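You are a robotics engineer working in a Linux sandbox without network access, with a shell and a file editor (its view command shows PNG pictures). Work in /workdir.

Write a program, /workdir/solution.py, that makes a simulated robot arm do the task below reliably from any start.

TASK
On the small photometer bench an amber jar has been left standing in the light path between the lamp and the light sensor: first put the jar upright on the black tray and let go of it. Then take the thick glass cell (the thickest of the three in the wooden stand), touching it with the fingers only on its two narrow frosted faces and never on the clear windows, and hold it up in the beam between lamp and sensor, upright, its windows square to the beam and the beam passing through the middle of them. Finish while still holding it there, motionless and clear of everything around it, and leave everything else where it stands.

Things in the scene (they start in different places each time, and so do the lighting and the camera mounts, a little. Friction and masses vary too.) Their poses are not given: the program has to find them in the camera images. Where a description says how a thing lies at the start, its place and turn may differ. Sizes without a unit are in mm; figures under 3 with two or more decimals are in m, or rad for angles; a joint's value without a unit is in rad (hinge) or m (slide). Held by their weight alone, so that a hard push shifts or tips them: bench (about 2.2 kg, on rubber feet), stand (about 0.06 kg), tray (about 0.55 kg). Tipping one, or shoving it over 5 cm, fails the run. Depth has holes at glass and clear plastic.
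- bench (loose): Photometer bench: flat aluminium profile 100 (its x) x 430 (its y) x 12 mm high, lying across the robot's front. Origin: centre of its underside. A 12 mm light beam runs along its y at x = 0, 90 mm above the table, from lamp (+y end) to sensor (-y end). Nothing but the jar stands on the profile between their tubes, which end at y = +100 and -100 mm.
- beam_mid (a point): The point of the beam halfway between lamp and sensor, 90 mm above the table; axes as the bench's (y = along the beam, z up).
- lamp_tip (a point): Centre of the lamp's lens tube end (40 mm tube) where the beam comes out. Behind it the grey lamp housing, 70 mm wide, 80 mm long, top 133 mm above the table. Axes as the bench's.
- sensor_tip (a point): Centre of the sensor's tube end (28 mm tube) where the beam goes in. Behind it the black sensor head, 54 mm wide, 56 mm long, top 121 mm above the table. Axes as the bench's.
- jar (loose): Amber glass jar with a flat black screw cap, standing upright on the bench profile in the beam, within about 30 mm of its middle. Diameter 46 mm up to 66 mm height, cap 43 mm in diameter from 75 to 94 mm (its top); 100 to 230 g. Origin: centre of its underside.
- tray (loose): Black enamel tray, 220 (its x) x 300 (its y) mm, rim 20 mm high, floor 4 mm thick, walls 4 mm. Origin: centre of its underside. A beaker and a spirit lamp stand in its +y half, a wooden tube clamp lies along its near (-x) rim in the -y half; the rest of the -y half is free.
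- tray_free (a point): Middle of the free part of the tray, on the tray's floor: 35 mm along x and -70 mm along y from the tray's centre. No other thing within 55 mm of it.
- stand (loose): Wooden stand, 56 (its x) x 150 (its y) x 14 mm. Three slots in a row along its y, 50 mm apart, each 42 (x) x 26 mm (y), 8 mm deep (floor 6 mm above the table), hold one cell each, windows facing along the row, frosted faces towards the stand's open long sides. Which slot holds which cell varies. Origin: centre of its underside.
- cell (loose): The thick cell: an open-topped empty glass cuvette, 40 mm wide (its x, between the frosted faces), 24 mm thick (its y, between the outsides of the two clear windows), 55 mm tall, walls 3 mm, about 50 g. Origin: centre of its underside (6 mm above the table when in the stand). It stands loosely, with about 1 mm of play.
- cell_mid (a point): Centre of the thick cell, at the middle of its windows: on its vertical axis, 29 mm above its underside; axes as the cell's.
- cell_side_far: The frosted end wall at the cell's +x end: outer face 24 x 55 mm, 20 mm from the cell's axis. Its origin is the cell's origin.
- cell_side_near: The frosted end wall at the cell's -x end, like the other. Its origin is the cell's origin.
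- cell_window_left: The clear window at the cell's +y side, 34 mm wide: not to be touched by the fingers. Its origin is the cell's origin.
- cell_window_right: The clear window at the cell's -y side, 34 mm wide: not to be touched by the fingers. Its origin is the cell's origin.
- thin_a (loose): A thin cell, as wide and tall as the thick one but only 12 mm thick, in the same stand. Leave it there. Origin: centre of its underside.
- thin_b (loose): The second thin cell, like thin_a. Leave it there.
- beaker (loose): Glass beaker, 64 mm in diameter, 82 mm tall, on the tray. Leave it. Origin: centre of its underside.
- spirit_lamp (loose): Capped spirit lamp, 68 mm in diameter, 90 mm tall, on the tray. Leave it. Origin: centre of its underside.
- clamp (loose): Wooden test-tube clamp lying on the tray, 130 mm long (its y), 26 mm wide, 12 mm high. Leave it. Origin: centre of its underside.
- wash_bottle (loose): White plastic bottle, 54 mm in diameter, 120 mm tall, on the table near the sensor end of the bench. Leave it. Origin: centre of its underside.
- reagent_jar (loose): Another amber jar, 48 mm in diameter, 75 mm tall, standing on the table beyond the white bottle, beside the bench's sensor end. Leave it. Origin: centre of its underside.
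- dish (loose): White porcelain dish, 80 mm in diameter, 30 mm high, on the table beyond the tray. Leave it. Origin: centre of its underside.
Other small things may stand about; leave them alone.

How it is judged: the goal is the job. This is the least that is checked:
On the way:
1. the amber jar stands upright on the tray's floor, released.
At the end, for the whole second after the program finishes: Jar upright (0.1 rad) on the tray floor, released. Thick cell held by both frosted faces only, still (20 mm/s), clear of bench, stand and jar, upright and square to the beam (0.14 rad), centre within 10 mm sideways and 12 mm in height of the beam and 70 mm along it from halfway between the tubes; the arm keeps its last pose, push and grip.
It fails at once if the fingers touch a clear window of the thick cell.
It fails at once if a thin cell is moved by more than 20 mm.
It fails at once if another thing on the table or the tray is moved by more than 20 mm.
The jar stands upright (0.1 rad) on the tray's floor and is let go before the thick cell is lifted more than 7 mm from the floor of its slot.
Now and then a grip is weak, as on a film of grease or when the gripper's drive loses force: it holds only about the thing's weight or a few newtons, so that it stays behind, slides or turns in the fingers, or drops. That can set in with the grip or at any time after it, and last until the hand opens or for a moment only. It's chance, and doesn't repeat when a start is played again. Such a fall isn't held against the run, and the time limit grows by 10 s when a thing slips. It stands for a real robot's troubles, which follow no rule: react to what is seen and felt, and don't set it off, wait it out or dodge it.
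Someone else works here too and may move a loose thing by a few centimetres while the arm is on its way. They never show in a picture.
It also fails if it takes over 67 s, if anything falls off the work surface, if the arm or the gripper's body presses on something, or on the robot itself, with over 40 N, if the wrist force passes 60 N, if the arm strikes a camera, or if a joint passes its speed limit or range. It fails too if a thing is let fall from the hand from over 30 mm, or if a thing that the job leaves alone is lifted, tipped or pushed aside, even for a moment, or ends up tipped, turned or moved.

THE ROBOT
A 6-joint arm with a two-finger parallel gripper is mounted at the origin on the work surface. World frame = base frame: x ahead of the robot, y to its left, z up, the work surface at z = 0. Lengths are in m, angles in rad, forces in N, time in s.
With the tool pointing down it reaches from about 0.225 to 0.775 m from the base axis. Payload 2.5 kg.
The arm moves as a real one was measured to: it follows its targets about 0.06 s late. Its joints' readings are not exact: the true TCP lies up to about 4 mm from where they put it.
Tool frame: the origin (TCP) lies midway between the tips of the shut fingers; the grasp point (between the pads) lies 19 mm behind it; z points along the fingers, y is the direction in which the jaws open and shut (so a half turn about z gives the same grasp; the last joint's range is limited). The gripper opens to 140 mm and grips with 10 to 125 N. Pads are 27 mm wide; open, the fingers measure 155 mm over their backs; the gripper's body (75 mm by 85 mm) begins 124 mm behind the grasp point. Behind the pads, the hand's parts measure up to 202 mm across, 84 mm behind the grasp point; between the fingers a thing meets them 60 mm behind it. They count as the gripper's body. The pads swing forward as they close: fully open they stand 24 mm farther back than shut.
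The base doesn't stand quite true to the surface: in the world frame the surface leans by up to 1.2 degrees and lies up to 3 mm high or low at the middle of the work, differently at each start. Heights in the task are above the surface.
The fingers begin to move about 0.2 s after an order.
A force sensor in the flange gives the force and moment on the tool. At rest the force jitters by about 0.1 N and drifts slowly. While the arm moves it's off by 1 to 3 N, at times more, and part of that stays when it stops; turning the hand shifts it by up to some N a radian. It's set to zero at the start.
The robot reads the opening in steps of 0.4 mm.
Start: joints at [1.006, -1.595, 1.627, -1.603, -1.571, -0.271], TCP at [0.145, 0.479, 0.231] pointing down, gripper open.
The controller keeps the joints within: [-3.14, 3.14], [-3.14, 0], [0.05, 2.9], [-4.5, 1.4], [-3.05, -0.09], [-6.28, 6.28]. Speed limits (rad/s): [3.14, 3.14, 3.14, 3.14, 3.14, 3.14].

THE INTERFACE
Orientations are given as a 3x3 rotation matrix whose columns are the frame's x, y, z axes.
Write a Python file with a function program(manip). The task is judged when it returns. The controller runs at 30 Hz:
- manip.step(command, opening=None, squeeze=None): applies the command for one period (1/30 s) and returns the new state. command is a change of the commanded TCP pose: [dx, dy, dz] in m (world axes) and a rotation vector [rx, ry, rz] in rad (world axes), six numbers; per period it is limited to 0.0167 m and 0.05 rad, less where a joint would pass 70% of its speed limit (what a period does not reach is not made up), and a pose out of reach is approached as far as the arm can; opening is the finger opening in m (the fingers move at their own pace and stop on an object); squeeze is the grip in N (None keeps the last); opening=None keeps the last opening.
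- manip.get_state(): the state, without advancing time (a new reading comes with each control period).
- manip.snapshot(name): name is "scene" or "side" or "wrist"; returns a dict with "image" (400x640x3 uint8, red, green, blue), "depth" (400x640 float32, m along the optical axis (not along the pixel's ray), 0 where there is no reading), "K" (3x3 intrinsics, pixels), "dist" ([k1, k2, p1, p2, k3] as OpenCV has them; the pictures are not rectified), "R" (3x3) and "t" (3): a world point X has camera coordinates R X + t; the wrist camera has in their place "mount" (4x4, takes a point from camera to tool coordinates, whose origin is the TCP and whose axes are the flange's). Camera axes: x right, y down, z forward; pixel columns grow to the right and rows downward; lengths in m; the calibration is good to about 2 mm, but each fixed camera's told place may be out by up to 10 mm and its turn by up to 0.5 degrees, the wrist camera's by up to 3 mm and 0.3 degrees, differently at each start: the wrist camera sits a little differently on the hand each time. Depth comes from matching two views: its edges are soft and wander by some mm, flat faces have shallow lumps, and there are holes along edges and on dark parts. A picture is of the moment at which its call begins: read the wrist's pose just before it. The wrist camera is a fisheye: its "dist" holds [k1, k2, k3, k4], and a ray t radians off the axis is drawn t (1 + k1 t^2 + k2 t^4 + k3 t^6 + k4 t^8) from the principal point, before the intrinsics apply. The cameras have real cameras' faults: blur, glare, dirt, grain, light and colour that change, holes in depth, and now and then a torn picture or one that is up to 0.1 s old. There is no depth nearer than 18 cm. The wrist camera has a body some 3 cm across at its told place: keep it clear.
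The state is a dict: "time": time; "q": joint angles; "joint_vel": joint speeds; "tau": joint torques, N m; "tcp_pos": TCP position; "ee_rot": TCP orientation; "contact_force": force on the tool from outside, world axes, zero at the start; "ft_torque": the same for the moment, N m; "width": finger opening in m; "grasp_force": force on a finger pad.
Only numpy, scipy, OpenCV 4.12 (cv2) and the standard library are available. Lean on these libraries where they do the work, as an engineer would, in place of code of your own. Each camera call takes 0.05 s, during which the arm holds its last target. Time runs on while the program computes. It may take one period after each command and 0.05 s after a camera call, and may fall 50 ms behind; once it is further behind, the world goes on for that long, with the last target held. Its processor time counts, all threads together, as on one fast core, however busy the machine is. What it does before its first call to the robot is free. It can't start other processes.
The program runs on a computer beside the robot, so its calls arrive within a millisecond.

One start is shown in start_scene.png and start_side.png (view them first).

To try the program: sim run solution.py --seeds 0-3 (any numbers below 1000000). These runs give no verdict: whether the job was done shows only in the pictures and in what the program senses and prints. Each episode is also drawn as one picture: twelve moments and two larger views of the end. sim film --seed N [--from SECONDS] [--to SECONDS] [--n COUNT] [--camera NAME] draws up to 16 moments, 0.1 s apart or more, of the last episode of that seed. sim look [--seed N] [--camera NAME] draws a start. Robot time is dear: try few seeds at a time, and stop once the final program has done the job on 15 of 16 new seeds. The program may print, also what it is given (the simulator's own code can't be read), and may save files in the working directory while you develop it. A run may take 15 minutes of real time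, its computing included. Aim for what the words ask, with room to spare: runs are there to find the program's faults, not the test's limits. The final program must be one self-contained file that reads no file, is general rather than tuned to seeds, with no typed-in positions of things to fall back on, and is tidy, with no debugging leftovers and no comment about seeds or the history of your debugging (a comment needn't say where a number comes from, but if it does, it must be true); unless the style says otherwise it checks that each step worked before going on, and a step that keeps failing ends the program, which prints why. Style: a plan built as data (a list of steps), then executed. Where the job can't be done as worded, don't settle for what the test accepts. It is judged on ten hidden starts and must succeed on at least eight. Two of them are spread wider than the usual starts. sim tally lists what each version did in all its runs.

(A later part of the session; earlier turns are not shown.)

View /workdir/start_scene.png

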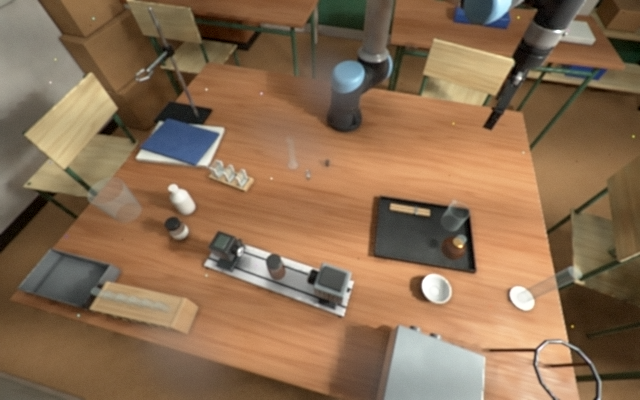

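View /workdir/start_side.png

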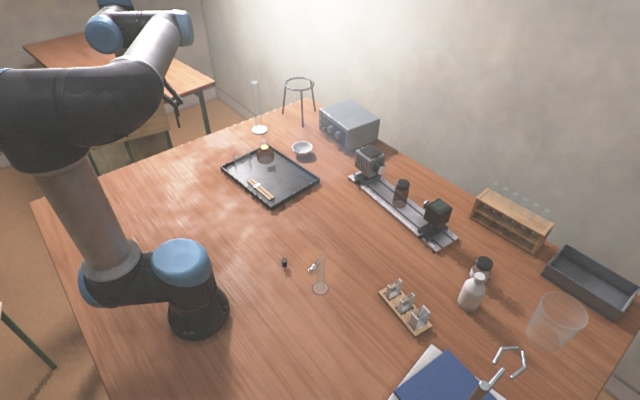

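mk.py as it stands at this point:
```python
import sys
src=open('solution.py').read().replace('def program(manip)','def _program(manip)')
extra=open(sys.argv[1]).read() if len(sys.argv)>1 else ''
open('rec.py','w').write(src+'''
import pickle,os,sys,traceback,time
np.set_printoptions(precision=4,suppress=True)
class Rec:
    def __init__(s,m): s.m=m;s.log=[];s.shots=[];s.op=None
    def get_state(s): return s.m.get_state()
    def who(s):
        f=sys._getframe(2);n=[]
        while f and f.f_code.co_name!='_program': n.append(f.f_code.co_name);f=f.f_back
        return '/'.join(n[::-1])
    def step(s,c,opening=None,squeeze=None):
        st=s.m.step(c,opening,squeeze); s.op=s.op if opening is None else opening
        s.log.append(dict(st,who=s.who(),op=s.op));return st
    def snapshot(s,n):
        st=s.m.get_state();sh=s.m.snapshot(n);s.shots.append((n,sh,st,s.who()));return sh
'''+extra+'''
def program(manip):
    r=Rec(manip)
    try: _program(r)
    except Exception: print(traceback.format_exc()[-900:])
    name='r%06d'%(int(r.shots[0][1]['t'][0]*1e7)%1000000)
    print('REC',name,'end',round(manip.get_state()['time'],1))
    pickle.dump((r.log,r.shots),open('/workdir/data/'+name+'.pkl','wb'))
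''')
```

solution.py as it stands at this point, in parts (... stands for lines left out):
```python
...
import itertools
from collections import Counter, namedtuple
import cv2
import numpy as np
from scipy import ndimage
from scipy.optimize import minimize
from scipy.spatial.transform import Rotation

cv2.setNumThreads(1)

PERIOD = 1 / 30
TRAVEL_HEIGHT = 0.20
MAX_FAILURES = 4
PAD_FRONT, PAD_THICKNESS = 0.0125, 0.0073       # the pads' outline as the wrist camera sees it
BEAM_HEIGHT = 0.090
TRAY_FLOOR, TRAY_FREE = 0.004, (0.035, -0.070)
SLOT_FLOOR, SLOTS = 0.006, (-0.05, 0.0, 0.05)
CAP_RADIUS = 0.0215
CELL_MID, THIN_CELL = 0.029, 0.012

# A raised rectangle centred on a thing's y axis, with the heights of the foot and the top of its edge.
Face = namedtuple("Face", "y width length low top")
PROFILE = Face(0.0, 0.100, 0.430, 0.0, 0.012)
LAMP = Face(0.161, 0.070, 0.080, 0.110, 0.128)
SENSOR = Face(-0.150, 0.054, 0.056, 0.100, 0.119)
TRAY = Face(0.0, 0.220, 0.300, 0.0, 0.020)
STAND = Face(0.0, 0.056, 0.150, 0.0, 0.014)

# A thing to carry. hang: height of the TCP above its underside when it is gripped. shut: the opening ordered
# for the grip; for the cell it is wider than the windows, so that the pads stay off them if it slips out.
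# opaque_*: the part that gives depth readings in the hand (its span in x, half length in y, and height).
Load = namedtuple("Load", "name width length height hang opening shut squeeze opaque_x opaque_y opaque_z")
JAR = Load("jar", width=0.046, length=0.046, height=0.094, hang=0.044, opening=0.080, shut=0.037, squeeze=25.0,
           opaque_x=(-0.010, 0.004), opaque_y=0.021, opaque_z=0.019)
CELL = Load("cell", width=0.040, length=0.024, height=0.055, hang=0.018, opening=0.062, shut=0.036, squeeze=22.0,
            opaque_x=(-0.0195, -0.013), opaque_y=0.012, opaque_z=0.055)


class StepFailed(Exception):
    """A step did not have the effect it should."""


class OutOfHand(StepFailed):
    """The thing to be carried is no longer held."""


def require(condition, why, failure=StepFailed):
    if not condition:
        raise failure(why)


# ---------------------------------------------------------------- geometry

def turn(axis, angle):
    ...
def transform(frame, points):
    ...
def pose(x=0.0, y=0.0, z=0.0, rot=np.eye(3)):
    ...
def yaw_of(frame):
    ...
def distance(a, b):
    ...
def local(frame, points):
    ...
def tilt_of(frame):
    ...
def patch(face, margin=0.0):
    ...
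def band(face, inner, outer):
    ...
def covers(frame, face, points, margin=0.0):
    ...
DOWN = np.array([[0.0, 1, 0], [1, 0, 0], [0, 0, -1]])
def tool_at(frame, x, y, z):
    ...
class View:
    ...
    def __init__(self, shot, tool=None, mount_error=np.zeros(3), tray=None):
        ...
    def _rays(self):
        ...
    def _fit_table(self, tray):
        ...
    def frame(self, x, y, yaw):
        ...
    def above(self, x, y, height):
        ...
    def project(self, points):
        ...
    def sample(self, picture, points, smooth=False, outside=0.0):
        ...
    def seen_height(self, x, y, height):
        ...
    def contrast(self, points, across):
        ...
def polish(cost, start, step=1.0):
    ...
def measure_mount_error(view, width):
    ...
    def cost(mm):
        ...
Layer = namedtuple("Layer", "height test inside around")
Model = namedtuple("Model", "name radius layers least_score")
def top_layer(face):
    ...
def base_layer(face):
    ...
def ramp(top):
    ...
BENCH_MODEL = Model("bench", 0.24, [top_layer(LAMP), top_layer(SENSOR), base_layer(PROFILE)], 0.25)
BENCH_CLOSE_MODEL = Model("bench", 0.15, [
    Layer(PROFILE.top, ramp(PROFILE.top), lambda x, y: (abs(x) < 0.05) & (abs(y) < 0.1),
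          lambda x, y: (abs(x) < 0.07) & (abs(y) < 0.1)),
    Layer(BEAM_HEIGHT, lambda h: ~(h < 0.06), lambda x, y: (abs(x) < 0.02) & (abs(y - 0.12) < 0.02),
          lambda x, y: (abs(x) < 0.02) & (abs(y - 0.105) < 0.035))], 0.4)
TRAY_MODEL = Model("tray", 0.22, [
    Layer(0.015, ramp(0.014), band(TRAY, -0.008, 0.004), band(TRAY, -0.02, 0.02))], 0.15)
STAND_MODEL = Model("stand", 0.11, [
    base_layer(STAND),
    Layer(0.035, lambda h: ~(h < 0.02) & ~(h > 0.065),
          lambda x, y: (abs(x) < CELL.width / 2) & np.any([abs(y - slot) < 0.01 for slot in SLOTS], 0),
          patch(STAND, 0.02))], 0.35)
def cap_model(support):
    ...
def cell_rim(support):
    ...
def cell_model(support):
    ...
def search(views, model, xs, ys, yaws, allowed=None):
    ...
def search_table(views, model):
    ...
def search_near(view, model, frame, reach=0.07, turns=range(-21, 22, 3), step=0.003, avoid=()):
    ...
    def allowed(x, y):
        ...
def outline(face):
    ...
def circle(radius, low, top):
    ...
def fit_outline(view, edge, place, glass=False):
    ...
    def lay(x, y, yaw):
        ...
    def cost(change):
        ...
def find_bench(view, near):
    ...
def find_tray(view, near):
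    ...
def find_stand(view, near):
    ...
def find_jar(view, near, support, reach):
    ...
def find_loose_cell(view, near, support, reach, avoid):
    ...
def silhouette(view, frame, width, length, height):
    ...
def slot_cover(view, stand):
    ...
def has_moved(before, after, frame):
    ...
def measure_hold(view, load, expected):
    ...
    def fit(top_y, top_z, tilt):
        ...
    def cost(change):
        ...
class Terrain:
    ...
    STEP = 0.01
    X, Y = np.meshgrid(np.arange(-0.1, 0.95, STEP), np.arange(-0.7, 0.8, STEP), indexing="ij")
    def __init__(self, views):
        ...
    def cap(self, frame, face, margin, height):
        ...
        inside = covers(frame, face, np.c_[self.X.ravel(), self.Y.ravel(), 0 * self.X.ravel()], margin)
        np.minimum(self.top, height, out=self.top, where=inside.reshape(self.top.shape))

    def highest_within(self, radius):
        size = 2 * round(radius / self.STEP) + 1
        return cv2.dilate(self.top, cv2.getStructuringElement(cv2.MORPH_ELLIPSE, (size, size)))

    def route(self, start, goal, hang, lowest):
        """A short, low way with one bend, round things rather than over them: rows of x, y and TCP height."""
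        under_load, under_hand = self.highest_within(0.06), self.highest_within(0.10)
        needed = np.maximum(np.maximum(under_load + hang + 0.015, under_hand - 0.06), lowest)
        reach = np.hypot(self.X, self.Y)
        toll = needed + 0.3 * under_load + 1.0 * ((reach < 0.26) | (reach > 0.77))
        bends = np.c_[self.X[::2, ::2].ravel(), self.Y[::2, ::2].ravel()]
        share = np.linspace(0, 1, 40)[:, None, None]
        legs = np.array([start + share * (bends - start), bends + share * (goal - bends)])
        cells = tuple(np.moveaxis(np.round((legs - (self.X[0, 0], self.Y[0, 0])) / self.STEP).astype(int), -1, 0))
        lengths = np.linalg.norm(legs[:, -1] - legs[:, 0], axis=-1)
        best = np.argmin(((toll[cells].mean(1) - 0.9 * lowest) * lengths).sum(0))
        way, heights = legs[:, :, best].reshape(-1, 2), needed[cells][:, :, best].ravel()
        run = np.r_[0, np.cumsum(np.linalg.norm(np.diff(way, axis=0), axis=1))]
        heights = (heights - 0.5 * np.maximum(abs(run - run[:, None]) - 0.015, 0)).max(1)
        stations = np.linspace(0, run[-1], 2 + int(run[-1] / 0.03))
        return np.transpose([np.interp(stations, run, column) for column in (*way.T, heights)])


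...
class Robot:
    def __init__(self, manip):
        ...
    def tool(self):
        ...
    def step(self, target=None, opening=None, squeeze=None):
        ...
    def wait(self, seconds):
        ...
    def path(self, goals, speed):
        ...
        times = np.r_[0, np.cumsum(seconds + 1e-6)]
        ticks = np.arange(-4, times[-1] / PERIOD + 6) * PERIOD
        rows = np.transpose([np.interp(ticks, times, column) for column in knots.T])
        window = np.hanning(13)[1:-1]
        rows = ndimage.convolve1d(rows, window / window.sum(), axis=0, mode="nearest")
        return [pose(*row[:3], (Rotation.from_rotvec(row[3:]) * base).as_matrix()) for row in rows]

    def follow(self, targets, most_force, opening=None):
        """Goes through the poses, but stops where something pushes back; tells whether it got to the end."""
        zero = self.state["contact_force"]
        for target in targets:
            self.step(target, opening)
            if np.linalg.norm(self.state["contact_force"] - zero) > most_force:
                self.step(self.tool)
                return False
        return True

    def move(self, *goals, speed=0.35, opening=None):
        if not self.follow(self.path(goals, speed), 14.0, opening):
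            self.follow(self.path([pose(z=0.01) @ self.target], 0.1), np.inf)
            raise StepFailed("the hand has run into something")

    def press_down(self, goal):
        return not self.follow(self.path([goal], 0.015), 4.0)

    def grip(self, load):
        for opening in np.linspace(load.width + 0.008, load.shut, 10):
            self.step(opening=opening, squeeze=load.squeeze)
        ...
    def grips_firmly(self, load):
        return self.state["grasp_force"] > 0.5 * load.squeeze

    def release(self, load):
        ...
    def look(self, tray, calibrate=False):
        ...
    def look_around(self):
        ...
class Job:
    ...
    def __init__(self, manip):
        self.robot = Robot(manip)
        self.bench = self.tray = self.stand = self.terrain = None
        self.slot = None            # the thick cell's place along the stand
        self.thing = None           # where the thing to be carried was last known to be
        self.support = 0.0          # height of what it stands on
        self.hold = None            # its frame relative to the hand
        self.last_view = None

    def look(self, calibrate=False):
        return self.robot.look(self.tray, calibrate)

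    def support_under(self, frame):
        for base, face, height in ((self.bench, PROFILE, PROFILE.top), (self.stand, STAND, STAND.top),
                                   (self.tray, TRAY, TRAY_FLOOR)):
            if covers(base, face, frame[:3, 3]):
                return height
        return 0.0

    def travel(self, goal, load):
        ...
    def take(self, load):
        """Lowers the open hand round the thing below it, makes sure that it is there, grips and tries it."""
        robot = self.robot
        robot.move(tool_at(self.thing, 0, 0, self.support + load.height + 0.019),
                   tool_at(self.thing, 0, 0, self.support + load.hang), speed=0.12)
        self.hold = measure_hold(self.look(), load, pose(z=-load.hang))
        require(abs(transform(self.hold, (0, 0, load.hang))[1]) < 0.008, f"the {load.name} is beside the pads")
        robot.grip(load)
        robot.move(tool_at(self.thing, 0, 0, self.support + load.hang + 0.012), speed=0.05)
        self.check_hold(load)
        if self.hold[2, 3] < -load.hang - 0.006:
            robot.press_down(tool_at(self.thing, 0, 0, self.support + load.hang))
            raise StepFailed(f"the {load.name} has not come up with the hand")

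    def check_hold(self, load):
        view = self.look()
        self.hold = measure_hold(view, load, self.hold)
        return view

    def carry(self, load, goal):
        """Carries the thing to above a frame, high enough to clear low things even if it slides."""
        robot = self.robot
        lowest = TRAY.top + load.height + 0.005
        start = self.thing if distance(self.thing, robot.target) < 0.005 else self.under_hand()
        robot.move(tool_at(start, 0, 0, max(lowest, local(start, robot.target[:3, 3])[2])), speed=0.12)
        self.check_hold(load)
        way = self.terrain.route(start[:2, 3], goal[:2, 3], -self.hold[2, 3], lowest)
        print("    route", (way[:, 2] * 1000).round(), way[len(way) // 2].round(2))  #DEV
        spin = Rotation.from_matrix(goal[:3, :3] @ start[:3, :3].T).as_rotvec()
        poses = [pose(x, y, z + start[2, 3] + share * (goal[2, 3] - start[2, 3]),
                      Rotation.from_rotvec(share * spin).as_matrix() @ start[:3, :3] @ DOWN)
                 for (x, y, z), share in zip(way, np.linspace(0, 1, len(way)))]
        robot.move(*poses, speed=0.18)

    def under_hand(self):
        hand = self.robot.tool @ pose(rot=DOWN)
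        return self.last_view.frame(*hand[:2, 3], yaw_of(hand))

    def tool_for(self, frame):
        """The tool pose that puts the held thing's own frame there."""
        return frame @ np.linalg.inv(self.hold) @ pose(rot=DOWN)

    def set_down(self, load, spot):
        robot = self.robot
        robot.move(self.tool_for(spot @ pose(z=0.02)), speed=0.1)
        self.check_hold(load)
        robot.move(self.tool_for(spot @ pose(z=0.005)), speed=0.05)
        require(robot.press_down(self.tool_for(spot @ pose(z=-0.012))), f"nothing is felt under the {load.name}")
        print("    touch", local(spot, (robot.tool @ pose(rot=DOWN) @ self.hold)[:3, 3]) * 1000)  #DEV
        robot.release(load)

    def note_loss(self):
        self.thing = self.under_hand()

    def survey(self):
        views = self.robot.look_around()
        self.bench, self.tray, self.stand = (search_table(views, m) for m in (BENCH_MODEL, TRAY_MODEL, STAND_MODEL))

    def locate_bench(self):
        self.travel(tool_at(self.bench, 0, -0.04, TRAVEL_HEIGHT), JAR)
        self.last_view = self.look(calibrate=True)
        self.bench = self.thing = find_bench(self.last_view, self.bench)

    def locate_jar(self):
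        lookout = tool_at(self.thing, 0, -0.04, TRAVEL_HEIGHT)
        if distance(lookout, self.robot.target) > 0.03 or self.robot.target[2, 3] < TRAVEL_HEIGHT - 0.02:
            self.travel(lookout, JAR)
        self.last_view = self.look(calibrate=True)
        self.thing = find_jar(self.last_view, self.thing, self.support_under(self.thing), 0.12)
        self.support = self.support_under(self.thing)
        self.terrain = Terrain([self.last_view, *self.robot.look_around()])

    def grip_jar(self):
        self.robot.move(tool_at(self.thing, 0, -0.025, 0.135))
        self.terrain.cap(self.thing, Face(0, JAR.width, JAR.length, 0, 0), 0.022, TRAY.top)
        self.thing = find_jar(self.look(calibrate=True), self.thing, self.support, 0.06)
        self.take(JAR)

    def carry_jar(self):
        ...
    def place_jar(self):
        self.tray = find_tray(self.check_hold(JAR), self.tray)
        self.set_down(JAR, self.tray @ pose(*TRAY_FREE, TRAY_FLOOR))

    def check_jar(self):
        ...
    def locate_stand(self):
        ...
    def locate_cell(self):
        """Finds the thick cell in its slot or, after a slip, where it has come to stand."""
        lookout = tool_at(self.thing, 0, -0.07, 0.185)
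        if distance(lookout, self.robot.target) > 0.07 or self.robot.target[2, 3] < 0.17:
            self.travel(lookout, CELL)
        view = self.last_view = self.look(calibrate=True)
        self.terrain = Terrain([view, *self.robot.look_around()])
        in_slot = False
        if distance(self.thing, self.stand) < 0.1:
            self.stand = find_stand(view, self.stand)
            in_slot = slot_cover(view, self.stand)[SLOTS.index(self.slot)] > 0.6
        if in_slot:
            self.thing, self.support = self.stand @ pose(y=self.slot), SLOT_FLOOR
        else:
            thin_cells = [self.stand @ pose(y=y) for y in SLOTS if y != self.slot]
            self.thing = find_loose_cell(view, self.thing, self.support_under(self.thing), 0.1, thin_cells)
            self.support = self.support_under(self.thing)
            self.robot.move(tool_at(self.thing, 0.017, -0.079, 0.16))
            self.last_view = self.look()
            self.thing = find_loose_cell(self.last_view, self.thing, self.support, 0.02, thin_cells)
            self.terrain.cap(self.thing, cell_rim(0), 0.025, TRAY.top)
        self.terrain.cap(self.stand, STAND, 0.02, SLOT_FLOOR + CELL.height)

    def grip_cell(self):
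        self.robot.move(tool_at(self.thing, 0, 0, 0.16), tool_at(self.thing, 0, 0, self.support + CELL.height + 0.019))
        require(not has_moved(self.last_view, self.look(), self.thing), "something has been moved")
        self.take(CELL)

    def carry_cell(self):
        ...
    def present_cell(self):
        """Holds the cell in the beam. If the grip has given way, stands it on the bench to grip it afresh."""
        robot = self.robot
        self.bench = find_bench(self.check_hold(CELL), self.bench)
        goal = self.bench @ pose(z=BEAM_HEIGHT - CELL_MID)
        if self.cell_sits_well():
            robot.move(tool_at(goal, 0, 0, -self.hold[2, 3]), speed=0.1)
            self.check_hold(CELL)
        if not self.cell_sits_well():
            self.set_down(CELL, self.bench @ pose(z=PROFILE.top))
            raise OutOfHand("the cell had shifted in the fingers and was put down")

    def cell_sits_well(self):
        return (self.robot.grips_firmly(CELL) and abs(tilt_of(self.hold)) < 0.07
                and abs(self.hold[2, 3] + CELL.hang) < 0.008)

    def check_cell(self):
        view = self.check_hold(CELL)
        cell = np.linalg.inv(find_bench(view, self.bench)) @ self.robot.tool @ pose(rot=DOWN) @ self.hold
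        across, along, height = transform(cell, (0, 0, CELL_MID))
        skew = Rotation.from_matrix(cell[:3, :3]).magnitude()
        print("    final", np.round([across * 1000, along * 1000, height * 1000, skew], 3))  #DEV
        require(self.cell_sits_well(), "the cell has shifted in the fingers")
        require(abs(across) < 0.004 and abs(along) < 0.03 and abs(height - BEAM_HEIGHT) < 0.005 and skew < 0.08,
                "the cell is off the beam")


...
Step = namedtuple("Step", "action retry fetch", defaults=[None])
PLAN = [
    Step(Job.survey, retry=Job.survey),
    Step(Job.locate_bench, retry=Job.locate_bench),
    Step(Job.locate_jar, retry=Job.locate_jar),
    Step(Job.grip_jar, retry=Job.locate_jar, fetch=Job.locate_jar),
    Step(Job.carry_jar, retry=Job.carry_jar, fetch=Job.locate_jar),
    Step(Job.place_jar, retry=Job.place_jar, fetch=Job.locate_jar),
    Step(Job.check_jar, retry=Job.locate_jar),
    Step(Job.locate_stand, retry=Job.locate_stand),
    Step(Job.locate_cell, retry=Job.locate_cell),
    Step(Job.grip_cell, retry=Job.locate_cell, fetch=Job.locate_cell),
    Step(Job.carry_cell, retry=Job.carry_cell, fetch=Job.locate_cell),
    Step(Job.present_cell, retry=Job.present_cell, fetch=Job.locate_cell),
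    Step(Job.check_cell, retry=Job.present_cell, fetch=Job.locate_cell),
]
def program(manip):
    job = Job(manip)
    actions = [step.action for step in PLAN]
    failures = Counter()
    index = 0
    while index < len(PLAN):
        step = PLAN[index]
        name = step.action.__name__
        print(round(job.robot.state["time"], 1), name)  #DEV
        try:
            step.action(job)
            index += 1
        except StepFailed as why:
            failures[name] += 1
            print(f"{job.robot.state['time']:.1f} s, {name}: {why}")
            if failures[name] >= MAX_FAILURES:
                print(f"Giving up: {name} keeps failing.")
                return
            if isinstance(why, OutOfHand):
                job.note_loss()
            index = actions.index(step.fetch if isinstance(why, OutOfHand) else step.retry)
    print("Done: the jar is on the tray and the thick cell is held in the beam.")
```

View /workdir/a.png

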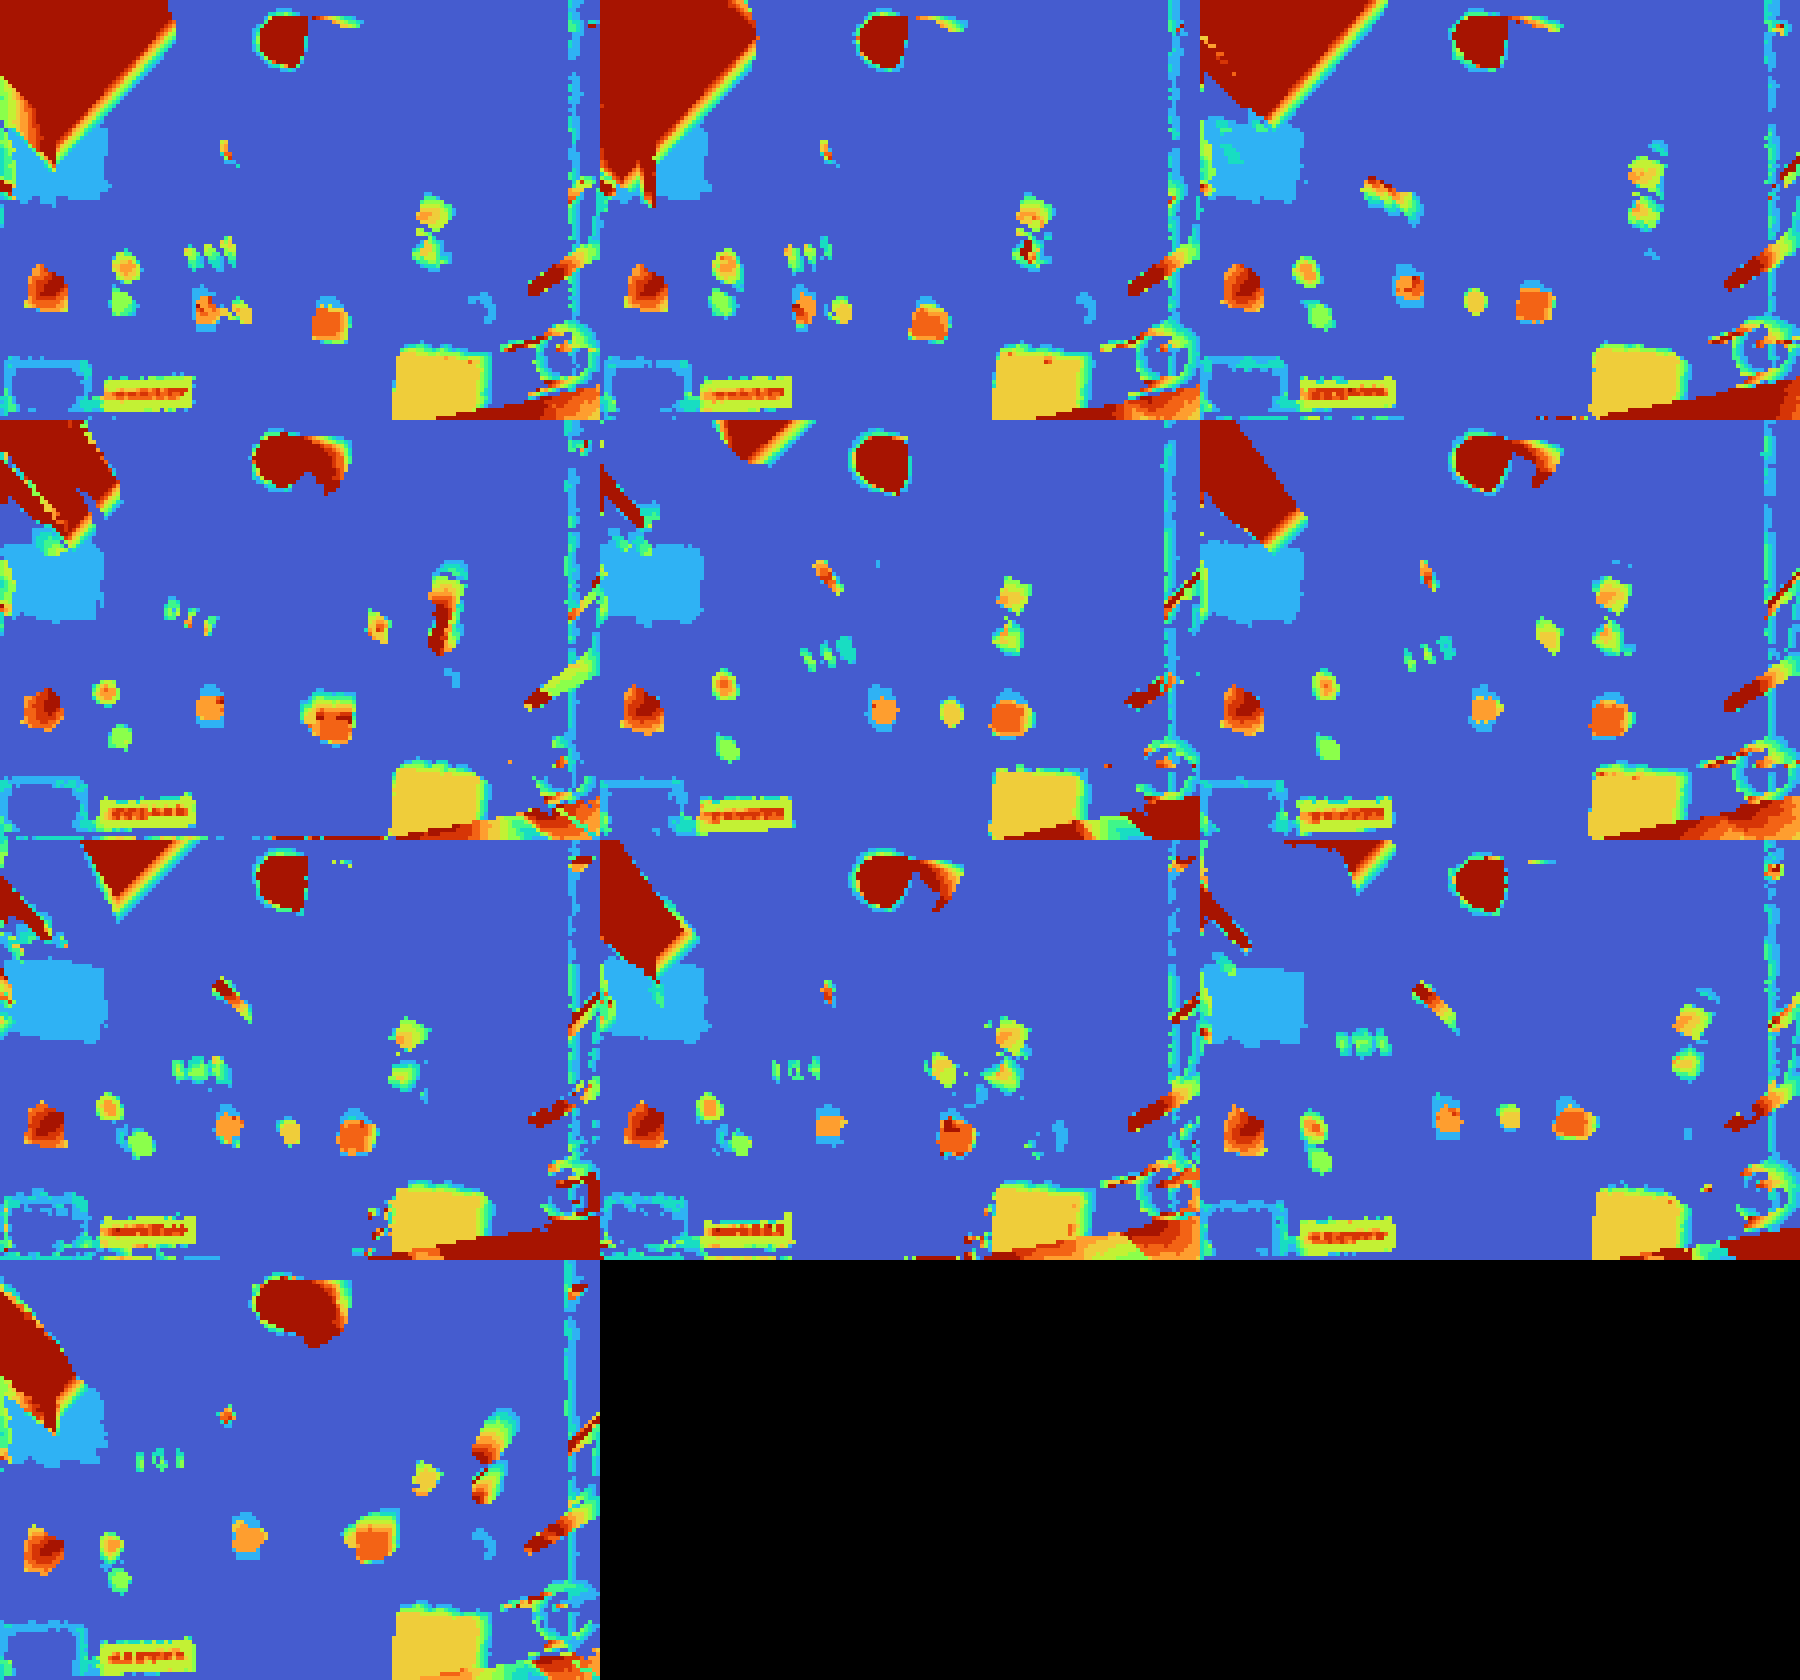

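```bash
cd /workdir; python3 - <<'E'
s=open('solution.py').read()
def rep(a,b):
    global s
    assert s.count(a)==1,(s.count(a),a); s=s.replace(a,b)
def cut(a,b,new):
    global s
    i=s.index(a);j=s.index(b,i); s=s[:i]+new+s[j:]
cut("# A thing to carry.","class StepFailed",'''# A thing to carry.
#   hang      height of the TCP above its underside when it is gripped
#   cruise    TCP height for carrying: a fall is short, yet a thing that slides unnoticed clears the tray's rim
#   shut      opening ordered for the grip; the cell's keeps the pads off its windows even if it slips out
#   opaque_*  the part that gives depth readings in the hand: its span in x, half length in y, and height
Load = namedtuple("Load", "name width length height hang cruise opening shut squeeze opaque_x opaque_y opaque_z")
JAR = Load("jar", width=0.046, length=0.046, height=0.094, hang=0.044, cruise=0.094,
           opening=0.080, shut=0.037, squeeze=25.0, opaque_x=(-0.010, 0.004), opaque_y=0.021, opaque_z=0.019)
CELL = Load("cell", width=0.040, length=0.024, height=0.055, hang=0.018, cruise=0.078,
            opening=0.062, shut=0.036, squeeze=22.0, opaque_x=(-0.0195, -0.013), opaque_y=0.012, opaque_z=0.055)


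''')
rep('''def require(condition, why, failure=StepFailed):
    if not condition:
        raise failure(why)''','''class Slipping(StepFailed):
    """The grip gives way while the thing is still in the hand."""


def require(condition, why):
    if not condition:
        raise StepFailed(why)''')
rep("self.highest_within(0.06), self.highest_within(0.10)","self.highest_within(0.05), self.highest_within(0.10)")
rep("toll = needed + 0.3 * under_load + 1.0","toll = needed + 0.3 * self.highest_within(0.075) + 1.0")
cut("    def follow(","    def press_down",'''    def follow(self, targets, most_force, opening=None, watch_grip=False):
        """Goes through the poses, but stops where something pushes back; tells whether it got to the end."""
        first = self.state
        for target in targets:
            self.step(target, opening)
            if np.linalg.norm(self.state["contact_force"] - first["contact_force"]) > most_force:
                self.step(self.tool)
                return False
            if watch_grip and (self.state["grasp_force"] < 0.6 * first["grasp_force"]
                               or self.state["width"] < first["width"] - 0.001):
                raise Slipping(f"the grip on the {self.load.name} gives way")
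        return True

    def move(self, *goals, speed=0.35, opening=None, watch_grip=False):
        if not self.follow(self.path(goals, speed), 14.0, opening, watch_grip):
            self.follow(self.path([pose(z=0.01) @ self.target], 0.1), np.inf)
            raise StepFailed("the hand has run into something")

''')
rep('> 0.5 * load.squeeze','> 0.6 * load.squeeze')
cut("        self.last_view = None","    def support_under",'''        self.view = None            # the latest wrist view

    def look(self, calibrate=False):
        self.view = self.robot.look(self.tray, calibrate)
        return self.view

    def map_terrain(self):
        self.terrain = Terrain([self.view, *self.robot.look_around()])
        self.terrain.cap(self.bench, PROFILE, 0.01, 0.135)
        self.terrain.cap(self.bench, PROFILE._replace(length=0.18), 0.0, TRAY.top)

    def under_hand(self):
        hand = self.robot.tool @ pose(rot=DOWN)
        height = local(self.view.frame(*hand[:2, 3], 0.0), hand[:3, 3])[2]
        return self.view.frame(*hand[:2, 3] + height * self.view.plane[:2], yaw_of(hand))

    def level_ground(self, spot):
        """Height of the surface at a spot if a thing can safely be stood there, otherwise None."""
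        if distance(spot, self.thing) < 0.001:
            return self.support
        heights = {self.support_under(spot @ pose(x, y)) for x, y in itertools.product((-0.03, 0.03), repeat=2)}
        clear = self.terrain.is_clear(spot, 0.06) and not covers(self.stand, STAND, spot[:3, 3], 0.04)
        if TRAY_FLOOR in heights:
            clear &= distance(spot, self.tray @ pose(*TRAY_FREE)) < 0.03
        return heights.pop() if clear and len(heights) == 1 else None

''')
rep('''    def route(self''','''    def is_clear(self, frame, radius):
        return self.top[np.hypot(self.X - frame[0, 3], self.Y - frame[1, 3]) < radius].max() <= TRAY.top

    def route(self''')
cut("    def check_hold(","    def survey",'''    def check_hold(self, load):
        self.hold = measure_hold(self.look(), load, self.hold)

    def carry(self, load, goal):
        """Carries the thing to above a frame. If the grip gives way, puts it down at once where that is safe."""
        robot = self.robot
        start = self.under_hand()
        way = self.terrain.route(start[:2, 3], goal[:2, 3], -self.hold[2, 3], self.cruise(load))
        print("    route", (way[:, 2] * 1000).round(), way[len(way) // 2].round(2))  #DEV
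        spin = Rotation.from_matrix(goal[:3, :3] @ start[:3, :3].T).as_rotvec()
        poses = [tool_at(pose(x, y, start[2, 3] + share * (goal[2, 3] - start[2, 3]),
                              Rotation.from_rotvec(share * spin).as_matrix() @ start[:3, :3]), 0, 0, height)
                 for (x, y, height), share in zip(way, np.linspace(0, 1, len(way)))]
        try:
            robot.move(poses[0], speed=0.1, watch_grip=True)
            hang = -self.hold[2, 3]
            self.check_hold(load)
            if -self.hold[2, 3] > hang + 0.005:
                raise Slipping(f"the {load.name} has slid in the fingers")
            robot.move(*poses, speed=0.16, watch_grip=True)
        except Slipping as why:
            self.check_hold(load)
            spot = self.under_hand()
            ground = self.level_ground(spot)
            if ground is None:
                raise
            self.set_down(load, spot @ pose(z=ground))
            raise OutOfHand(f"{why}, so it was put down") from why

    def cruise(self, load):
        return max(load.cruise, TRAY.top + 0.025 - self.hold[2, 3])

    def set_down(self, load, spot):
        """Lowers the hand onto a spot until the thing is felt to stand, righting it if it leans, and lets go."""
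        def tool(gap):
            if abs(tilt_of(self.hold)) < MAX_TILT:
                return tool_at(spot, 0, 0, gap - self.hold[2, 3])
            return spot @ pose(z=gap) @ np.linalg.inv(self.hold) @ pose(rot=DOWN)

        robot = self.robot
        for gap, speed in ((0.015, 0.1), (0.004, 0.05)):
            if tool(gap)[2, 3] < robot.target[2, 3] + 0.002 or distance(tool(gap), robot.target) > 0.002:
                robot.move(tool(gap), speed=speed)
                self.check_hold(load)
        felt = robot.press_down(tool(-0.010))
        print("    touch", felt, local(spot, (robot.tool @ pose(rot=DOWN) @ self.hold)[:3, 3]) * 1000)  #DEV
        if not felt:        # a weak grip lets the thing slide back up the pads without any force to feel
            self.check_hold(load)
            underside = local(spot, (robot.tool @ pose(rot=DOWN) @ self.hold)[:3, 3])[2]
            require(underside > -0.006, f"there is nothing under the {load.name}")
        robot.release(load)

''')
rep("MAX_FAILURES = 4\n","MAX_FAILURES = 4\nMAX_TILT = 0.07                                 # of a thing in the fingers, before it counts as turned\n")
rep("abs(tilt_of(self.hold)) < 0.07","abs(tilt_of(self.hold)) < MAX_TILT")
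rep('''        self.last_view = self.look(calibrate=True)
        self.bench = self.thing = find_bench(self.last_view, self.bench)''','''        self.bench = self.thing = find_bench(self.look(calibrate=True), self.bench)''')
rep('''        self.last_view = self.look(calibrate=True)
        self.thing = find_jar(self.last_view, self.thing, self.support_under(self.thing), 0.12)
        self.support = self.support_under(self.thing)
        self.terrain = Terrain([self.last_view, *self.robot.look_around()])
''','''        self.thing = find_jar(self.look(calibrate=True), self.thing, self.support_under(self.thing), 0.12)
        self.support = self.support_under(self.thing)
        self.map_terrain()
        self.terrain.cap(self.thing, Face(0, JAR.width, JAR.length, 0, 0), 0.02, TRAY.top)
''')
rep('''        self.terrain.cap(self.thing, Face(0, JAR.width, JAR.length, 0, 0), 0.022, TRAY.top)
''','')
rep('''        self.tray = find_tray(self.check_hold(JAR), self.tray)''','''        self.check_hold(JAR)
        self.tray = find_tray(self.view, self.tray)''')
rep('''        self.last_view = self.look(calibrate=True)
        self.stand = find_stand(self.last_view, self.stand)
        cover = slot_cover(self.last_view, self.stand)''','''        self.stand = find_stand(self.look(calibrate=True), self.stand)
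        cover = slot_cover(self.view, self.stand)''')
rep('''        view = self.last_view = self.look(calibrate=True)
        self.terrain = Terrain([view, *self.robot.look_around()])
''','''        view = self.look(calibrate=True)
        self.map_terrain()
''')
rep('''            self.last_view = self.look()
            self.thing = find_loose_cell(self.last_view,''','''            self.thing = find_loose_cell(self.look(),''')
rep('''        require(not has_moved(self.last_view, self.look(), self.thing)''','''        before = self.view
        require(not has_moved(before, self.look(), self.thing)''')
rep('''        self.bench = find_bench(self.check_hold(CELL), self.bench)
''','''        self.check_hold(CELL)
        self.bench = find_bench(self.view, self.bench)
''')
rep('''        view = self.check_hold(CELL)
        cell = np.linalg.inv(find_bench(view, ''','''        self.check_hold(CELL)
        cell = np.linalg.inv(find_bench(self.view, ''')
rep("job.note_loss()","job.thing = job.under_hand()")
rep("0.008, f\"the {load.name} is beside","0.008, f\"the {load.name} is beside")
open('solution.py','w').write(s)
m=open('mk.py').read()
m=m.replace("s.shots.append((n,sh,st,s.who()))","s.shots.append((n,dict(sh,depth=sh['depth'].astype(np.float32)),st,s.who()))")
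m=m.replace("pickle.dump((r.log,r.shots),open('/workdir/data/'+name+'.pkl','wb'))","pickle.dump((r.log,r.shots[-34:]),open('/workdir/data/'+name+'.pkl','wb'))")
open('mk.py','w').write(m)
E
ls -la data | tail -20; rm data/p0_*
(cat x_drop.py; echo "LO,HI,DUR,KEYS=35,70,[9],['carry_jar','carry_cell']; GAP={'jar':.0012,'ell':.0009}") > x1.py; python3 mk.py x1.py; sim run rec.py --seeds 9-12 > out.txt; grep -v -E "^ +(mount|fit|tray|stand|bench|cover) " out.txt
```

```text
-rw-r--r-- 1 agent agent  16132853 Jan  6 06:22 p0_5_2780.pkl
-rw-r--r-- 1 agent agent  16132853 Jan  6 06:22 p0_6_2774.pkl
-rw-r--r-- 1 agent agent  16132853 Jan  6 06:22 p0_7_2777.pkl
-rw-r--r-- 1 agent agent  19937529 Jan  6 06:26 p1_-71458.pkl
-rw-r--r-- 1 agent agent  19938749 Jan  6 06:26 p1_16622.pkl
-rw-r--r-- 1 agent agent  19953999 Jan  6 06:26 p1_40662.pkl
-rw-r--r-- 1 agent agent  19950949 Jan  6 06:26 p1_60598.pkl
-rw-r--r-- 1 agent agent  48978168 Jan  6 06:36 r259087.pkl
-rw-r--r-- 1 agent agent  43479255 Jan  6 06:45 r349963.pkl
-rw-r--r-- 1 agent agent  52526566 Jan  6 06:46 r400592.pkl
-rw-r--r-- 1 agent agent  25299639 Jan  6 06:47 r584240.pkl
-rw-r--r-- 1 agent agent  34330114 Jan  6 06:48 r587826.pkl
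-rw-r--r-- 1 agent agent  43579540 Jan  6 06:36 r632882.pkl
-rw-r--r-- 1 agent agent  43435117 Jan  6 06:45 r644863.pkl
-rw-r--r-- 1 agent agent  36291100 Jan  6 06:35 r754745.pkl
-rw-r--r-- 1 agent agent  67108864 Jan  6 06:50 r766815.pkl
-rw-r--r-- 1 agent agent  27094407 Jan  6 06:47 r777407.pkl
-rw-r--r-- 1 agent agent  43434436 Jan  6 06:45 r831496.pkl
-rw-r--r-- 1 agent agent  48992837 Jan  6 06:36 r838275.pkl
-rw-r--r-- 1 agent agent 129063829 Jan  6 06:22 starts.pkl
seed 9: ran (33.0 s, 0.3 s of it while the program computed)
  peaks (forces smoothed over 0.04 s; joint_speed as a share of its limit): {'wrist_N': 10.35, 'joint_speed': 0.33}
  printed:
    0.0 survey
    0.0 locate_bench
    FAULTS {'carry_jar': (61, 9), 'carry_cell': (42, 9)}
    2.8 locate_jar
        jar's cap 0.89 [0.591 0.038 0.102]
    3.1 grip_jar
        jar's cap 0.92 [0.591 0.039 0.102]
        hold 240 1.05 edge 20.5 [-1.67 -0.18 -0.01]
        hold 222 1.07 edge 20.5 [-1.65 -0.43 -0.01]
    7.0 carry_jar
        route [94. 94. 94. 94. 94. 94. 94. 94. 94. 94. 94. 94. 94. 94. 94. 94.] [0.41 0.15 0.09]
        hold 221 1.04 edge 20.5 [-1.61 -0.4  -0.01]
    INJECT carry_jar 9.1 [0.4467 0.1013 0.0933]
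        hold 245 0.84 edge -10.0 [ -1.68 -27.74   0.  ]
    9.7 s, carry_jar: the jar has slipped out of the fingers
    9.7 locate_jar
        jar's cap 0.89 [0.408 0.124 0.095]
    11.2 grip_jar
        jar's cap 0.93 [0.407 0.125 0.095]
        hold 236 1.04 edge 20.5 [-1.51 -0.36 -0.01]
        hold 219 1.05 edge 20.5 [-1.41 -0.58 -0.01]
    15.1 carry_jar
        route [94. 94. 94. 94. 94. 94. 94. 94. 94.] [0.43 0.24 0.09]
        hold 220 1.06 edge 20.5 [-1.34 -0.47 -0.01]
    17.9 place_jar
        hold 219 1.05 edge 20.5 [-1.31 -0.71 -0.01]
        hold 219 1.07 edge 20.5 [-1.23 -0.59 -0.01]
        hold 208 1.06 edge 20.5 [-1.28 -0.67 -0.01]
        touch True [ 0.4361 -2.458  -0.6562]
    21.0 check_jar
        jar's cap 0.91 [0.461 0.337 0.087]
        cap slope [0.0028 0.0069] 0.0976353 [ 0.0346 -0.071  -0.    ]
    22.1 locate_stand
    24.6 locate_cell
    24.8 grip_cell
        moved px 0
        hold 172 0.46 edge 11.5 [ 1.53 -1.09 -0.03]
        hold 197 0.45 edge 11.5 [ 1.91 -0.84 -0.04]
    28.6 carry_cell
        route [95. 95. 95. 95. 95. 83. 78. 78. 78. 78. 78. 78. 78. 78.] [ 0.46 -0.08  0.08]
        hold 132 0.6 edge 14.0 [ 1.49 -0.85  0.  ]
    INJECT carry_cell 30.07 [ 0.4635 -0.2803  0.099 ]
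        hold 230 0.47 edge 24.0 [  0.49 -16.71   0.15]
    30.5 s, carry_cell: the grip on the cell gives way
    30.5 carry_cell
        route [110. 110. 110. 107.  93.  80.  79.  79.  79.  79.  79.  79.  79.] [ 0.46 -0.07  0.08]
        hold 138 0.42 edge 24.0 [  0.49 -16.72   0.15]
    30.8 s, carry_cell: the grip on the cell gives way
    30.8 carry_cell
        route [110. 110. 110. 107.  93.  80.  79.  79.  79.  79.  79.  79.  79.] [ 0.46 -0.07  0.08]
        hold 223 0.48 edge 24.0 [  0.43 -16.79   0.15]
    31.1 s, carry_cell: the grip on the cell gives way
    31.1 carry_cell
        route [110. 110. 110. 107.  93.  80.  79.  79.  79.  79.  79.  79.  79.] [ 0.46 -0.07  0.08]
        hold 145 0.33 edge 27.5 [  1.72 -25.27   0.16]
    31.6 s, carry_cell: the grip on the cell gives way
    Giving up: carry_cell keeps failing.
    REC r584240 end 31.7
seed 10: ran (38.21 s, 0.49 s of it while the program computed)
  peaks (forces smoothed over 0.04 s; joint_speed as a share of its limit): {'wrist_N': 8.88, 'joint_speed': 0.29}
  printed:
    0.0 survey
    0.0 locate_bench
    FAULTS {'carry_jar': (44, 9), 'carry_cell': (47, 9)}
    3.2 locate_jar
        jar's cap 0.92 [ 0.682 -0.098 -0.115]
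    3.5 grip_jar
        jar's cap 0.92 [ 0.68  -0.098 -0.115]
        hold 241 1.07 edge 20.5 [-1.44  0.34 -0.01]
        hold 220 1.06 edge 20.5 [-1.38  0.15 -0.01]
    7.4 carry_jar
        route [179. 172. 157. 142. 127. 113.  98.  94.  94.  94.  94.  94.  94.] [0.57 0.04 0.1 ]
    INJECT carry_jar 8.91 [ 0.6827 -0.0979  0.177 ]
        hold 222 1.06 edge 20.5 [-1.39  0.19 -0.01]
        hold 221 1.06 edge 20.5 [-1.38 -0.01 -0.01]
        hold 220 1.05 edge 20.5 [-1.2   0.14 -0.01]
        hold 223 1.04 edge 20.5 [-1.2   0.02 -0.01]
        touch True [ 0.1928 -2.4557  0.0554]
    13.2 s, carry_jar: the grip on the jar gives way, so it was put down
    13.2 locate_jar
        jar's cap 0.88 [ 0.667 -0.082 -0.108]
    14.3 grip_jar
        jar's cap 0.91 [ 0.667 -0.082 -0.108]
        hold 241 1.06 edge 19.5 [-1.34  0.51 -0.02]
        hold 222 1.07 edge 20.5 [-1.28  0.09 -0.01]
    18.2 carry_jar
        route [104. 104. 104. 103.  94.  94.  94.  94.  94.  94.  94.  94.  94.] [0.57 0.05 0.09]
        hold 220 1.07 edge 20.5 [-1.27  0.19 -0.01]
    21.6 place_jar
        hold 219 1.07 edge 20.5 [-1.3   0.18 -0.01]
        hold 219 1.05 edge 19.5 [-1.4   0.16 -0.02]
        hold 222 1.06 edge 20.5 [-1.41  0.23 -0.01]
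        touch True [ 0.2728 -2.2675 -0.2213]
    24.8 check_jar
        jar's cap 0.92 [ 0.511  0.2   -0.052]
        cap slope [ 0.0088 -0.0069] 0.09787624 [ 0.0361 -0.0707  0.    ]
    25.8 locate_stand
    27.7 locate_cell
    27.9 grip_cell
        moved px 0
        hold 200 0.48 edge 13.0 [0.52 0.02 0.01]
        hold 163 0.5 edge 12.0 [ 1.35  0.01 -0.02]
    31.8 carry_cell
        route [94. 94. 94. 94. 80. 78. 78. 78.] [ 0.61 -0.07  0.08]
        hold 143 0.6 edge 12.0 [ 1.3   0.61 -0.02]
    INJECT carry_cell 33.46 [ 0.5464 -0.12    0.0931]
        hold 8 0.15 edge -1.0 [-2.03  0.46 -0.2 ]
    33.9 s, carry_cell: the grip on the cell gives way
    33.9 carry_cell
        route [78. 78. 78. 78. 78.] [ 0.63 -0.06  0.08]
    34.0 s, carry_cell: the cell has slipped out of the fingers
    34.0 locate_cell
        thick cell 0.31 [ 0.588 -0.026 -0.105]
    35.6 s, locate_cell: the thick cell is not to be seen
    35.6 locate_cell
        thick cell 0.3 [ 0.58  -0.048 -0.209]
    36.0 s, locate_cell: the thick cell is not to be seen
    36.0 locate_cell
        thick cell 0.31 [ 0.584 -0.048 -0.105]
    36.3 s, locate_cell: the thick cell is not to be seen
    36.3 locate_cell
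        thick cell 0.31 [ 0.582 -0.05   0.   ]
    36.7 s, locate_cell: the thick cell is not to be seen
    Giving up: locate_cell keeps failing.
    REC r587826 end 36.8
seed 11: ran (28.08 s, 0.85 s of it while the program computed)
  peaks (forces smoothed over 0.04 s; joint_speed as a share of its limit): {'wrist_N': 10.64, 'joint_speed': 0.31}
  printed:
    0.0 survey
    0.0 locate_bench
    FAULTS {'carry_jar': (66, 9), 'carry_cell': (37, 9)}
    2.8 locate_jar
        jar's cap 0.9 [ 0.524  0.091 -0.161]
    3.1 grip_jar
        jar's cap 0.93 [ 0.524  0.091 -0.16 ]
        hold 241 1.06 edge 20.5 [-1.23  1.04 -0.01]
        hold 223 1.08 edge 20.5 [-1.32  0.76 -0.01]
    7.1 carry_jar
        route [94. 94. 94. 94. 94. 94. 94. 94. 94. 94. 94.] [0.42 0.17 0.09]
        hold 221 1.07 edge 20.5 [-1.23  0.78 -0.01]
    INJECT carry_jar 9.32 [0.4027 0.2209 0.0908]
        hold 226 1.06 edge 20.5 [-1.3   1.01 -0.01]
    9.8 s, carry_jar: the grip on the jar gives way
    9.8 carry_jar
        route [94. 94. 94.] [0.39 0.28 0.09]
        hold 220 1.08 edge 20.5 [-1.39  0.76 -0.01]
    10.0 s, carry_jar: the grip on the jar gives way
    10.0 carry_jar
        route [94. 94. 94.] [0.39 0.28 0.09]
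        hold 222 1.05 edge 20.5 [-1.13  0.76 -0.01]
    11.3 place_jar
        hold 222 1.06 edge 20.5 [-1.24  0.82 -0.01]
        hold 222 1.06 edge 20.5 [-1.41  0.75 -0.01]
        hold 222 1.08 edge 20.5 [-1.49  0.77 -0.01]
        touch True [ 0.3347 -2.0297  0.2635]
    14.4 check_jar
        jar's cap 0.92 [ 0.377  0.31  -0.052]
        cap slope [-0.0023 -0.0048] 0.09812701 [ 0.0356 -0.0689 -0.    ]
    15.5 locate_stand
    17.9 locate_cell
    18.1 grip_cell
        moved px 0
        hold 147 0.41 edge 12.0 [ 1.1   0.18 -0.01]
        hold 171 0.47 edge 13.0 [ 1.44  0.12 -0.01]
    21.8 carry_cell
        route [94. 94. 94. 94. 93. 83. 78. 78. 78. 78. 78. 78. 78. 78. 78. 78. 78. 78.
     78.] [ 0.35 -0.05  0.08]
        hold 207 0.7 edge 12.0 [ 1.44  0.76 -0.01]
    INJECT carry_cell 23.14 [ 0.389  -0.3062  0.0919]
        hold 10 0.18 edge -2.0 [-3.53  0.76 -0.19]
    23.6 s, carry_cell: the grip on the cell gives way
    23.6 carry_cell
        route [92. 92. 92. 92. 83. 78. 78. 78. 78. 78. 78. 78. 78. 78. 78. 78. 78. 78.] [ 0.35 -0.02  0.08]
    23.7 s, carry_cell: the cell has slipped out of the fingers
    23.7 locate_cell
        thick cell 0.32 [ 0.319 -0.243 -0.838]
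    25.3 s, locate_cell: the thick cell is not to be seen
    25.3 locate_cell
        thick cell 0.34 [ 0.327 -0.251 -0.838]
    25.7 s, locate_cell: the thick cell is not to be seen
    25.7 locate_cell
        thick cell 0.35 [ 0.317 -0.243 -0.733]
    26.1 s, locate_cell: the thick cell is not to be seen
    26.1 locate_cell
        thick cell 0.31 [ 0.327 -0.251 -0.838]
    26.6 s, locate_cell: the thick cell is not to be seen
    Giving up: locate_cell keeps failing.
    REC r777407 end 26.8
seed 12: ran (41.17 s, 0.57 s of it while the program computed)
  peaks (forces smoothed over 0.04 s; joint_speed as a share of its limit): {'wrist_N': 8.94, 'joint_speed': 0.28}
  printed:
    0.0 survey
    0.0 locate_bench
    FAULTS {'carry_jar': (42, 9), 'carry_cell': (52, 9)}
    2.6 locate_jar
        jar's cap 0.79 [ 0.565  0.146 -0.106]
    2.9 grip_jar
        jar's cap 0.8 [ 0.565  0.146 -0.106]
        hold 196 1.05 edge 20.0 [-1.54  0.53 -0.01]
        hold 200 1.07 edge 21.0 [-1.15  0.21 -0.01]
    6.8 carry_jar
        route [134. 134. 134. 127. 112.  97.  94.  94.  94.  94.] [0.47 0.26 0.1 ]
        hold 204 1.06 edge 20.0 [-1.07  0.16 -0.02]
    INJECT carry_jar 8.23 [0.5612 0.15   0.1384]
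        hold 242 1.06 edge 20.0 [-1.03  0.37 -0.02]
    8.7 s, carry_jar: the grip on the jar gives way
    8.7 carry_jar
        route [134. 134. 125. 110.  95.  94.  94.  94.  94.] [0.46 0.26 0.1 ]
        hold 246 1.05 edge 20.0 [-1.22  0.2  -0.02]
    8.9 s, carry_jar: the grip on the jar gives way
    8.9 carry_jar
        route [134. 134. 125. 110.  96.  94.  94.  94.  94.] [0.46 0.26 0.1 ]
        hold 238 1.07 edge 20.0 [-1.13  0.31 -0.02]
    11.5 place_jar
        hold 237 1.08 edge 21.0 [-1.45  0.12 -0.01]
        hold 249 1.06 edge 20.0 [-1.33  0.2  -0.01]
        hold 194 1.08 edge 21.0 [-0.94  0.17 -0.01]
        touch True [ 0.2867 -1.8152 -0.3166]
    14.5 check_jar
        jar's cap 0.91 [0.427 0.366 0.087]
        cap slope [-0.0285  0.0128] 0.097757325 [ 0.0386 -0.0691 -0.    ]
    15.5 locate_stand
    18.1 locate_cell
    18.3 grip_cell
        moved px 0
        hold 173 0.46 edge 12.5 [ 0.56 -0.32  0.01]
        hold 185 0.46 edge 12.5 [ 1.03 -0.31 -0.01]
    21.9 carry_cell
        route [120. 118. 103.  94.  83.  78.  78.  78.  78.  78.  78.  78.  78.  78.
      78.  78.  78.  78.  78.  78.  78.] [ 0.7  -0.03  0.08]
        hold 244 0.62 edge 14.5 [ 0.81 -0.11  0.02]
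    INJECT carry_cell 23.75 [ 0.5864 -0.2777  0.1284]
        hold 157 0.6 edge 21.5 [  3.46 -25.85   0.01]
    24.2 s, carry_cell: the grip on the cell gives way
    24.2 carry_cell
        route [120. 120. 110.  95.  89.  89.  89.  89.  89.  89.  89.  89.  89.  89.
      89.  89.  89.  89.] [0.7  0.01 0.09]
        hold 155 0.41 edge 23.5 [  3.45 -26.15   0.04]
    24.5 s, carry_cell: the grip on the cell gives way
    24.5 carry_cell
        route [120. 120. 110.  95.  89.  89.  89.  89.  89.  89.  89.  89.  89.  89.
      89.  89.  89.  89.] [0.7  0.01 0.09]
        hold 138 0.43 edge 22.5 [  2.93 -26.22   0.03]
    28.8 present_cell
        hold 141 0.44 edge 22.5 [  3.21 -25.5    0.03]
        hold 145 0.4 edge 21.5 [  3.21 -25.91   0.01]
        hold 154 0.39 edge 21.5 [  3.23 -26.47   0.  ]
        touch True [0.3132 3.581  0.7074]
    31.6 s, present_cell: the cell had shifted in the fingers and was put down
    31.6 locate_cell
        thick cell 0.48 [ 0.574  0.175 -0.105]
        thick cell 0.58 [ 0.574  0.176 -0.105]
    33.6 grip_cell
        moved px 0
        hold 190 0.47 edge 11.5 [0.   0.35 0.  ]
        hold 203 0.44 edge 11.5 [ 0.83  0.77 -0.02]
    37.3 carry_cell
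        route [78. 78.] [0.57 0.17 0.08]
        hold 128 0.64 edge 12.5 [ 0.57  1.01 -0.  ]
    38.6 present_cell
        hold 247 0.61 edge 12.5 [ 0.81  0.9  -0.  ]
        hold 247 0.61 edge 11.5 [ 0.82  0.75 -0.02]
    39.5 check_cell
        hold 249 0.65 edge 11.5 [ 0.86  0.76 -0.02]
        final [-0.09   3.966 89.813  0.021]
    Done: the jar is on the tray and the thick cell is held in the beam.
    REC r065049 end 39.8
seed 9 drawn, picture: /workdir/pics/film_28_9.png
seed 10 drawn, picture: /workdir/pics/film_28_10.png
seed 11 drawn, picture: /workdir/pics/film_28_11.png
seed 12 drawn, picture: /workdir/pics/film_28_12.png
4 run
```

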